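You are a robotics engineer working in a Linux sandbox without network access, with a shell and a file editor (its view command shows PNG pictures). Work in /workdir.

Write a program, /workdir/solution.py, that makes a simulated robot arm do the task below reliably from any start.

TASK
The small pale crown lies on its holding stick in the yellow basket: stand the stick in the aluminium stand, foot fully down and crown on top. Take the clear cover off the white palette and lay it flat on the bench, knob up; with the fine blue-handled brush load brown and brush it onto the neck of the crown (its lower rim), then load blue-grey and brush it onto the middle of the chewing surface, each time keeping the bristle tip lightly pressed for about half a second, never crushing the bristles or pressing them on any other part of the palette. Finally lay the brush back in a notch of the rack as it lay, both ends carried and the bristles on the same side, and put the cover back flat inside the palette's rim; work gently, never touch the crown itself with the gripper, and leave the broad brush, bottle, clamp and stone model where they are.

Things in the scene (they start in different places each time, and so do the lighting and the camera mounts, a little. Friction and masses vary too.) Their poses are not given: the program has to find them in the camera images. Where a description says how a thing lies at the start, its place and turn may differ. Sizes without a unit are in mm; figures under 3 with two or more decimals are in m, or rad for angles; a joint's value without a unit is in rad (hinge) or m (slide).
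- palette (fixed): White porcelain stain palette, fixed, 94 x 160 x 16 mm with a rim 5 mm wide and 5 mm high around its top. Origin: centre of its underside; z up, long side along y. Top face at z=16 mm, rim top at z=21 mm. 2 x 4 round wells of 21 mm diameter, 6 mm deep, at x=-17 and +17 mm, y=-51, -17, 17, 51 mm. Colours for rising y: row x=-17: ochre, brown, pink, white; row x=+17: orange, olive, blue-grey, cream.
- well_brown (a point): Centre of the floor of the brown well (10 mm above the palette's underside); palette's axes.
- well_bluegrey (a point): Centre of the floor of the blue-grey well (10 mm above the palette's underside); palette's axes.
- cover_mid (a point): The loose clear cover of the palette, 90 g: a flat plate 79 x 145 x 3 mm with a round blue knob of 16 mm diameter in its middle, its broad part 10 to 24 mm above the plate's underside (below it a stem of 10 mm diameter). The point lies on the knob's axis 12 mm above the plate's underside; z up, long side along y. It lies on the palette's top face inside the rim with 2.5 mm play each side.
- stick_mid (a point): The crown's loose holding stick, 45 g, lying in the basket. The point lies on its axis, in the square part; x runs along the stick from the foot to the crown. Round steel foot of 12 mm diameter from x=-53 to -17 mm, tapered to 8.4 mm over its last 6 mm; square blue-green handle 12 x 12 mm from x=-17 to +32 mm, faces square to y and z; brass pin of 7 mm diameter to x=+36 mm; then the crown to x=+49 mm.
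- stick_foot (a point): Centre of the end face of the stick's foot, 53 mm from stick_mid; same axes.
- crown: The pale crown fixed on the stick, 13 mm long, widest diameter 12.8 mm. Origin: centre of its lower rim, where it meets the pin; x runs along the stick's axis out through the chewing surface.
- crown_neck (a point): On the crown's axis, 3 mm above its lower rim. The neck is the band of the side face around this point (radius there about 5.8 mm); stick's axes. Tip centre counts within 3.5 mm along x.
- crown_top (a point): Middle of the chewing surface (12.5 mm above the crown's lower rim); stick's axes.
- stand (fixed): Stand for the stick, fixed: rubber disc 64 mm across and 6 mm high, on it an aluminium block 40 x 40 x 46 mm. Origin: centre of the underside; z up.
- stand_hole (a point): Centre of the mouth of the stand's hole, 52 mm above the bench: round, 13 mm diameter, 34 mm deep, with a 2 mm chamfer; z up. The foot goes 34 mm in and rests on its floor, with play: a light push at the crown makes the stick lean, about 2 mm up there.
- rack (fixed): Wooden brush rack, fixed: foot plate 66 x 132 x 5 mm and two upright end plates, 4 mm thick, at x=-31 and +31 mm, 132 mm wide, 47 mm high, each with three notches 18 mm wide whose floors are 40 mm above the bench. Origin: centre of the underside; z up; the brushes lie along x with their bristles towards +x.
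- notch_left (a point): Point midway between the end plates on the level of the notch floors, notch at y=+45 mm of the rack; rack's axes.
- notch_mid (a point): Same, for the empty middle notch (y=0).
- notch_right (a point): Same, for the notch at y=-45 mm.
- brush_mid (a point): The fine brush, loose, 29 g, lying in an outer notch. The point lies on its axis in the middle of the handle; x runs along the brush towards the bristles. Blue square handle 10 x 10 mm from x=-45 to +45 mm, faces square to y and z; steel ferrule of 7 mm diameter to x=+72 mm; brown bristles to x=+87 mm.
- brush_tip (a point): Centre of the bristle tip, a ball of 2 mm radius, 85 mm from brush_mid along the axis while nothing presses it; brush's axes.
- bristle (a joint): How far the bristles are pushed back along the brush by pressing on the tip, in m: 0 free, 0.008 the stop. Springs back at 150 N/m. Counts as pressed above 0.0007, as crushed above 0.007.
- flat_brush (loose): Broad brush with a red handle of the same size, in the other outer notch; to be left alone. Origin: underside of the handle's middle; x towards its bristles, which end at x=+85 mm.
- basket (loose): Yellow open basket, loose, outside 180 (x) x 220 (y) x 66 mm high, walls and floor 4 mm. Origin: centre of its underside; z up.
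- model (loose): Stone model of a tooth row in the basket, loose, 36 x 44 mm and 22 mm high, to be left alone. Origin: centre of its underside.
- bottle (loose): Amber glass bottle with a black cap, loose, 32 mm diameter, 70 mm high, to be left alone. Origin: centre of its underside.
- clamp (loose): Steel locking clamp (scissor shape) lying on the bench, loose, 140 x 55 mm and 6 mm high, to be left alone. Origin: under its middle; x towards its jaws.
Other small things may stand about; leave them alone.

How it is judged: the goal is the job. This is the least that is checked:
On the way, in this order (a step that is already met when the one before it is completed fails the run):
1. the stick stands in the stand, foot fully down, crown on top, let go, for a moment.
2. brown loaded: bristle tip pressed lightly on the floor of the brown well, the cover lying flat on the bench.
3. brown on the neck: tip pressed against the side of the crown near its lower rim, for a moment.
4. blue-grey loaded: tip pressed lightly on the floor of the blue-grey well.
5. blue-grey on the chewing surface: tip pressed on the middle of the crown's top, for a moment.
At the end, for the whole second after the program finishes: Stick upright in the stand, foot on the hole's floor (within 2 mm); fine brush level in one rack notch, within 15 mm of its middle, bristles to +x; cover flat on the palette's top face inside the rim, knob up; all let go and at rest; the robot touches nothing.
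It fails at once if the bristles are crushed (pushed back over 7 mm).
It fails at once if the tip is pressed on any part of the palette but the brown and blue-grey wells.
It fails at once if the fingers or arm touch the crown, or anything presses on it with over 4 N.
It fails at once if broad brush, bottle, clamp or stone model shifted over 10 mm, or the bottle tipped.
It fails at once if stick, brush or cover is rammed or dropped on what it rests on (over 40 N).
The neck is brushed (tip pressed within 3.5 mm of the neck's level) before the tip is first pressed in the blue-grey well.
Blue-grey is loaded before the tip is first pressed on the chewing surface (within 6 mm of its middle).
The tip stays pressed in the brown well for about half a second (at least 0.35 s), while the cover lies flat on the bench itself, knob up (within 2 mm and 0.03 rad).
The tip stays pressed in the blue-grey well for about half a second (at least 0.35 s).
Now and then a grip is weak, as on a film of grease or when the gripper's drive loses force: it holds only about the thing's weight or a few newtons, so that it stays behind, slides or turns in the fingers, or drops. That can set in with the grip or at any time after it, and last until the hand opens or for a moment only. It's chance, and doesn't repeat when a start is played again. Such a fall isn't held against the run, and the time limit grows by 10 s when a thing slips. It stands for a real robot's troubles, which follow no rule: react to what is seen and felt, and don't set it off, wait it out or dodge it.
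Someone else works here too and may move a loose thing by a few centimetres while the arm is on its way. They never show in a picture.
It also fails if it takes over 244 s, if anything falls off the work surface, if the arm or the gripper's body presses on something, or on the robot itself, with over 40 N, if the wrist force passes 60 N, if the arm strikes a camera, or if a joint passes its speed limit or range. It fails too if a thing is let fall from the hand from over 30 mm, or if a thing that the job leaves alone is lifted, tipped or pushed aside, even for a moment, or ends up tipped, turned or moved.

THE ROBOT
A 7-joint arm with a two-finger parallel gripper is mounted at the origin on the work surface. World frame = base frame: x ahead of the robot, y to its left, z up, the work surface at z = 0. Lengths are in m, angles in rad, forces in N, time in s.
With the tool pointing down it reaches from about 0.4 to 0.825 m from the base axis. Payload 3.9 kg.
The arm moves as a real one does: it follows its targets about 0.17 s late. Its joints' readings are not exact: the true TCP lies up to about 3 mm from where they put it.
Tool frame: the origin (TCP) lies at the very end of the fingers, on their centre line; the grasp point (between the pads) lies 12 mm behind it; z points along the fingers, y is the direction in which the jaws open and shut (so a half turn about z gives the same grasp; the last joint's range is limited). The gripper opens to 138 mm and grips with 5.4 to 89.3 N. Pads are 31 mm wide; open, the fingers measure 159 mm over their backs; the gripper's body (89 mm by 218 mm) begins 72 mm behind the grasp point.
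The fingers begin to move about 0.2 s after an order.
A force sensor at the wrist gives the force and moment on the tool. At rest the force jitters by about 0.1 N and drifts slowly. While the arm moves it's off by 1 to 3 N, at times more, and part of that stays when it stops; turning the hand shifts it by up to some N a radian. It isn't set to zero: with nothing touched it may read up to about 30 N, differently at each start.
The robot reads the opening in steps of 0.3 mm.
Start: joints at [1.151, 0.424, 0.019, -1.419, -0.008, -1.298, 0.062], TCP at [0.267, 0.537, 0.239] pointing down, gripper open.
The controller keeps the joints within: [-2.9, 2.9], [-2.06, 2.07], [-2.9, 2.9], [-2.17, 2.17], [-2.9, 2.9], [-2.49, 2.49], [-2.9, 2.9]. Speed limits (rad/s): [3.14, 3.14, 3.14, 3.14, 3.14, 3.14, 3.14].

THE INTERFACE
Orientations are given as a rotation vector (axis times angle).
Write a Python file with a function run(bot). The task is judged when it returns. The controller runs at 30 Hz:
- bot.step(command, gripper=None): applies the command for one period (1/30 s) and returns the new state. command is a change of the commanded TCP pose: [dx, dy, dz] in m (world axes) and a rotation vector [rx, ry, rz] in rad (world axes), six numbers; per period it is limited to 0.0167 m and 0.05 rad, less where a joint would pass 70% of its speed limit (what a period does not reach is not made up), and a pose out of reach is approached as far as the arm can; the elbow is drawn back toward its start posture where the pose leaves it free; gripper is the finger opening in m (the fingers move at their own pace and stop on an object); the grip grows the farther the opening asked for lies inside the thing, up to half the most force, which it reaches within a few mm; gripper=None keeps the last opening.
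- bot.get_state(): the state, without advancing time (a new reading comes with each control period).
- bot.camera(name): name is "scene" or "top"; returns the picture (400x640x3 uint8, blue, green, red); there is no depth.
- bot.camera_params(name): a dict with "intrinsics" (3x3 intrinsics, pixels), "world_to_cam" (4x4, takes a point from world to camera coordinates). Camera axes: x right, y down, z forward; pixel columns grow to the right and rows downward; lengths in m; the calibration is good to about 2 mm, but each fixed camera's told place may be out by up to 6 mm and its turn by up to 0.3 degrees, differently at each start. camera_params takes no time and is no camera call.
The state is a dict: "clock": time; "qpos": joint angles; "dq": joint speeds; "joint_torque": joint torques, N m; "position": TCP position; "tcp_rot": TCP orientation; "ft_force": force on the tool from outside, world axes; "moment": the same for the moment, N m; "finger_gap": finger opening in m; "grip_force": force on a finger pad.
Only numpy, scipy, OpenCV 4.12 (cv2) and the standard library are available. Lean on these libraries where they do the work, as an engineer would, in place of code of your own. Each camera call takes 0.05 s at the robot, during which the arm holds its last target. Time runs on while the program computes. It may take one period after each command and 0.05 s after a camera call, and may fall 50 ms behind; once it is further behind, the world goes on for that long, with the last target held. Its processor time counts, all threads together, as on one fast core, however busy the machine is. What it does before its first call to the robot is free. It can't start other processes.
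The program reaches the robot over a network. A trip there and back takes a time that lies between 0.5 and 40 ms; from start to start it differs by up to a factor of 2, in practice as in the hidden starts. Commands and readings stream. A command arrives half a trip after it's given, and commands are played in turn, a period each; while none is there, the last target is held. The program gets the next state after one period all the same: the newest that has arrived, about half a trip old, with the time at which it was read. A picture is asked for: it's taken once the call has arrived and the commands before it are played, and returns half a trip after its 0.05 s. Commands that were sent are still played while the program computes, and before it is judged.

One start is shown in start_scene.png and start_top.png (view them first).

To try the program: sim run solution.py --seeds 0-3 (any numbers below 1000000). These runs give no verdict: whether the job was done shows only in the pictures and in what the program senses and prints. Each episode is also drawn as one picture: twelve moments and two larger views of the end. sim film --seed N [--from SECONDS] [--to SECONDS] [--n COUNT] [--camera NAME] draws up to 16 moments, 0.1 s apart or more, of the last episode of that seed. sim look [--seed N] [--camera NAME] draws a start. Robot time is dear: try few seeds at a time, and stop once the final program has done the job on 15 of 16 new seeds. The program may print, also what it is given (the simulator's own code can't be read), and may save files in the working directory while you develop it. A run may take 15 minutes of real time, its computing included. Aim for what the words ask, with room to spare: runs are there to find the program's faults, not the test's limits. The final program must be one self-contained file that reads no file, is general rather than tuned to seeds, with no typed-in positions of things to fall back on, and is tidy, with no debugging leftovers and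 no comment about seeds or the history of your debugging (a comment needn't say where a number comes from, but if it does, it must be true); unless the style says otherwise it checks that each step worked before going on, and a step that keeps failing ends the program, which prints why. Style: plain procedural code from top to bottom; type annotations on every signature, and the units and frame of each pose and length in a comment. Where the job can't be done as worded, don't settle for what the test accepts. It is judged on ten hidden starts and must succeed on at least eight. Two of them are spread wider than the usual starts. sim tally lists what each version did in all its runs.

View /workdir/start_scene.png

View /workdir/start_top.png

```bash
cd /workdir; ls -la; sim --help; sim run --help; sim look --help; sim film --help; nproc; python3 -V
```

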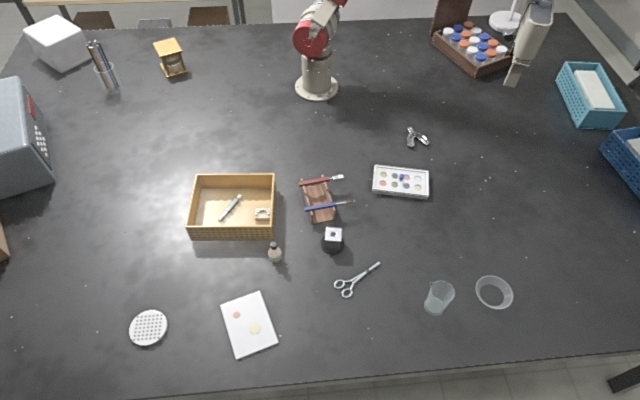

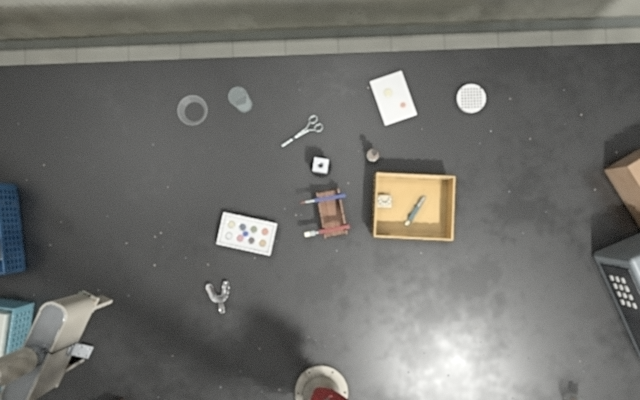

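```text
total 644
drwxr-xr-x  3 agent agent   4096 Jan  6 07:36 .
drwxr-xr-x 23 root  root    4096 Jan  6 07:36 ..
drwxr-xr-x  2 agent agent   4096 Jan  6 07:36 pics
-rw-r--r--  1 agent agent 321330 Jan  1  1970 start_scene.png
-rw-r--r--  1 agent agent 323433 Jan  1  1970 start_top.png
usage: sim [-h] {run,look,film,tally} ...

positional arguments:
  {run,look,film,tally}

options:
  -h, --help            show this help message and exit
usage: sim run [-h] [--seeds SEEDS] [--film] program

positional arguments:
  program

options:
  -h, --help     show this help message and exit
  --seeds SEEDS
  --film
usage: sim look [-h] [--seed SEED] [--camera CAMERA]

options:
  -h, --help       show this help message and exit
  --seed SEED
  --camera CAMERA
usage: sim film [-h] [--seed SEED] [--from START] [--to STOP] [--n N]
                [--camera CAMERA]

options:
  -h, --help       show this help message and exit
  --seed SEED
  --from START
  --to STOP
  --n N
  --camera CAMERA
4
Python 3.13.15
```

```bash
cd /workdir; ls pics; sim look --seed 1; sim look --seed 2 --camera top; ls pics; sim tally; python3 -c "
import cv2
for n,(x0,y0,x1,y1) in (('scene',(170,140,450,310)),('top',(200,100,480,270))):
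    im=cv2.imread(f'start_{n}.png');cv2.imwrite(f'z_{n}.png',cv2.resize(im[y0:y1,x0:x1],None,fx=5,fy=5,interpolation=cv2.INTER_CUBIC))
"; pip list 2>/dev/null
```

View /workdir/z_scene.png

View /workdir/z_top.png

```text
picture: /workdir/pics/look_1.png
picture: /workdir/pics/look_2.png
look_1.png
look_2.png
no runs yet
```

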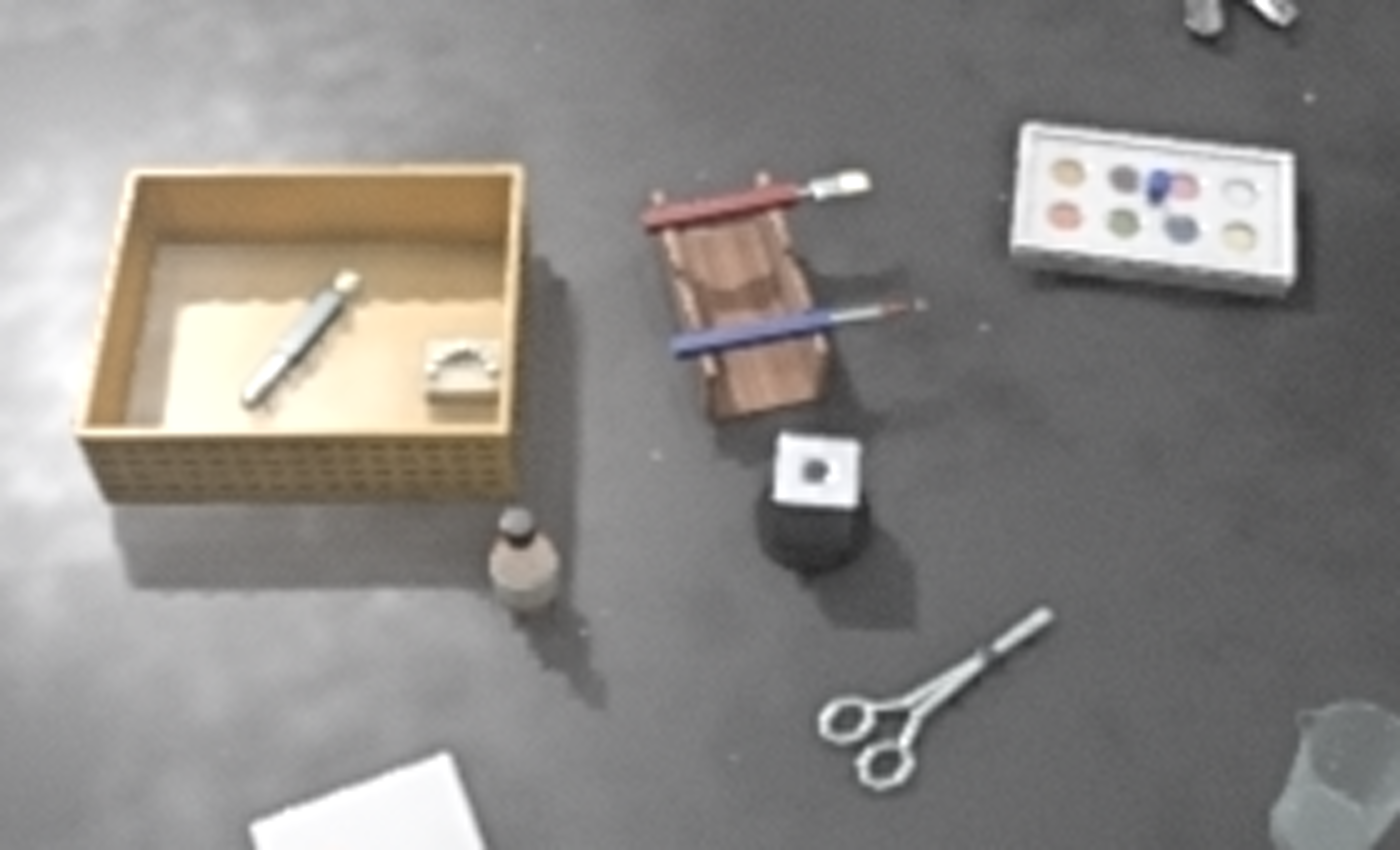

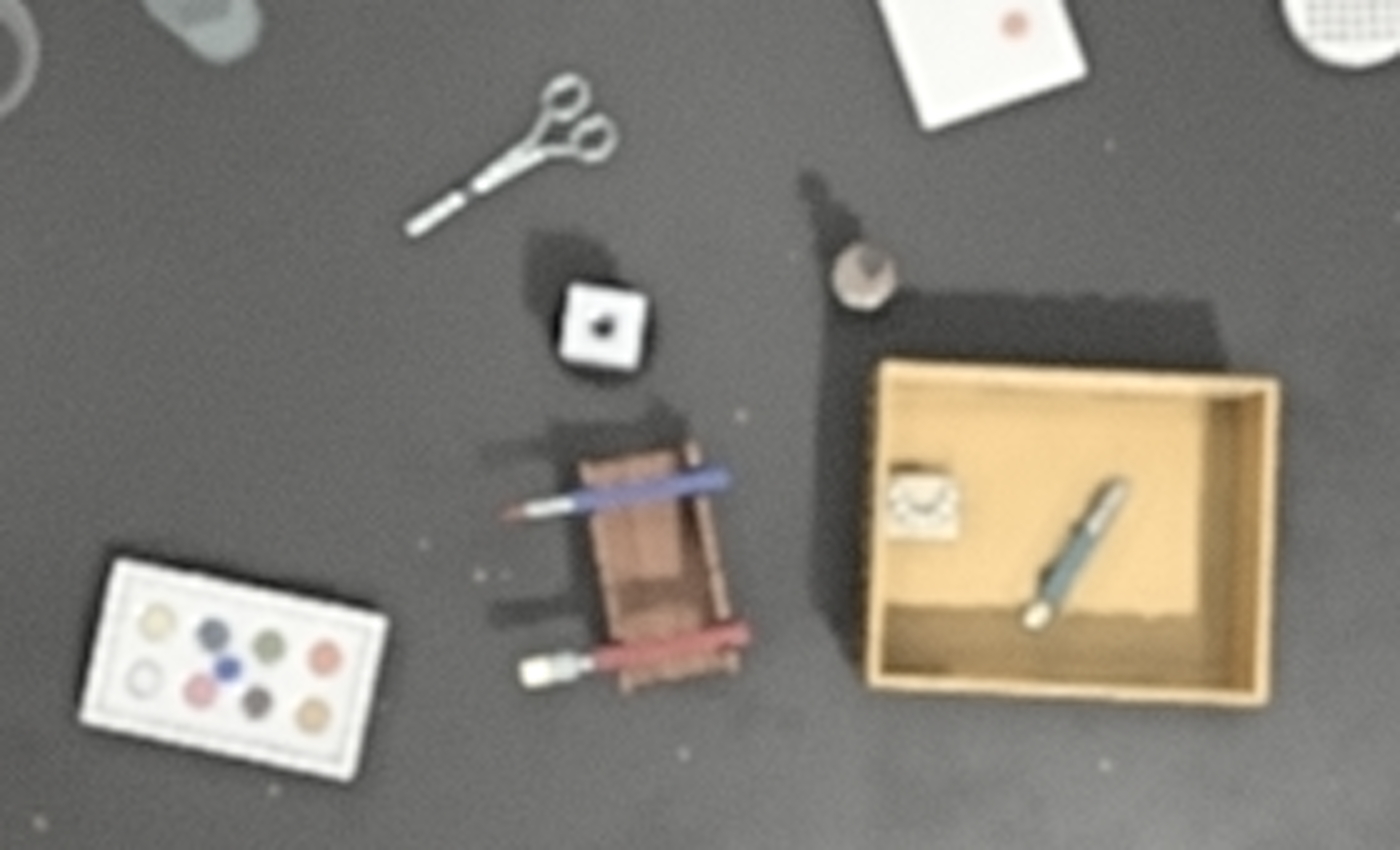

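```bash
cd /workdir; mkdir -p data; cat > cap.py <<'E'
import numpy as np, pickle, os, time
def run(bot):
    d={'state':bot.get_state()}
    for n in ('scene','top'):
        d[n]=[bot.camera(n) for _ in range(4)]
        d[n+'_p']=bot.camera_params(n)
    d['state2']=bot.get_state()
    k=len(os.listdir('/workdir/data'))
    name='/workdir/data/cap_%d.pkl'%time.time_ns()
    pickle.dump(d,open(name,'wb'))
    np.set_printoptions(precision=4,suppress=True)
    print(name,d['state'],d['scene_p'],d['top_p'],d['state2']['clock'])
E
time sim run cap.py --seeds 0-1; ls data pics
```

View /workdir/pics/look_1.png

```text
seed 0: ran (1.74 s)
  peaks (forces smoothed over 0.04 s; joint_speed as a share of its limit): {'wrist_N': 0.15, 'joint_speed': 0.0}
  printed:
    /workdir/data/cap_1799221062754297158.pkl {'clock': 0.0, 'qpos': array([ 1.1508,  0.4244,  0.026 , -1.428 , -0.0053, -1.2948,  0.0621]), 'dq': array([-0.001 , -0.0016, -0.0007,  0.0002,  0.0005,  0.0015,  0.0002]), 'joint_torque': array([ -0.7529, -42.4221,  -1.5888,  12.1866,  -0.9379,  -0.0765,
             0.0564]), 'position': array([0.2621, 0.5369, 0.2348]), 'tcp_rot': array([-2.6656, -1.6598,  0.0121]), 'ft_force': array([  5.1441,   9.7554, -16.332 ]), 'moment': array([ 0.2257, -0.2972, -0.1079]), 'grip_force': 0.0, 'finger_gap': 0.13766699999999998} {'intrinsics': array([[420.3052,   0.    , 320.8215],
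           [  0.    , 420.3052, 207.3385],
           [  0.    ,   0.    ,   1.    ]]), 'world_to_cam': array([[ 0.1479,  0.989 ,  0.0051, -0.0608],
           [ 0.7985, -0.1164, -0.5906, -0.4331],
           [-0.5835,  0.0914, -0.8069,  1.5223],
           [ 0.    ,  0.    ,  0.    ,  1.    ]])} {'intrinsics': array([[408.2923,   0.    , 320.9007],
           [  0.    , 408.2923, 196.0819],
           [  0.    ,   0.    ,   1.    ]]), 'world_to_cam': array([[-0.0074, -1.    ,  0.0021, -0.0371],
           [-0.9973,  0.0072, -0.0735,  0.5976],
           [ 0.0735, -0.0026, -0.9973,  1.1584],
           [ 0.    ,  0.    ,  0.    ,  1.    ]])} 0.4417
seed 1: ran (1.74 s)
  peaks (forces smoothed over 0.04 s; joint_speed as a share of its limit): {'wrist_N': 0.15, 'joint_speed': 0.0}
  printed:
    /workdir/data/cap_1799221061395454244.pkl {'clock': 0.0, 'qpos': array([ 1.1508,  0.4244,  0.026 , -1.428 , -0.0053, -1.2948,  0.0621]), 'dq': array([-0.0008, -0.0013,  0.0012,  0.001 ,  0.0007,  0.0008,  0.0005]), 'joint_torque': array([ -0.7447, -42.361 ,  -1.5594,  12.2594,  -0.8834,  -0.053 ,
             0.0554]), 'position': array([0.2621, 0.5369, 0.2348]), 'tcp_rot': array([-2.6656, -1.6599,  0.0121]), 'ft_force': array([ 1.4164, -9.3939, -4.2139]), 'moment': array([-0.0978,  0.0341, -0.1217]), 'grip_force': 0.0, 'finger_gap': 0.13766699999999998} {'intrinsics': array([[420.3052,   0.    , 320.8215],
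           [  0.    , 420.3052, 207.3385],
           [  0.    ,   0.    ,   1.    ]]), 'world_to_cam': array([[ 0.1892,  0.9819,  0.0071, -0.0943],
           [ 0.7808, -0.1461, -0.6075, -0.427 ],
           [-0.5955,  0.1205, -0.7943,  1.5024],
           [ 0.    ,  0.    ,  0.    ,  1.    ]])} {'intrinsics': array([[408.2923,   0.    , 320.9007],
           [  0.    , 408.2923, 196.0819],
           [  0.    ,   0.    ,   1.    ]]), 'world_to_cam': array([[-0.0201, -0.9998, -0.0024, -0.0148],
           [-0.9963,  0.0203, -0.0833,  0.5935],
           [ 0.0833,  0.0007, -0.9965,  1.175 ],
           [ 0.    ,  0.    ,  0.    ,  1.    ]])} 0.4417
2 run
data:
cap_1799221061395454244.pkl
cap_1799221062754297158.pkl

pics:
look_1.png
look_2.png

real	0m8.015s
user	0m0.049s
sys	0m0.004s
```

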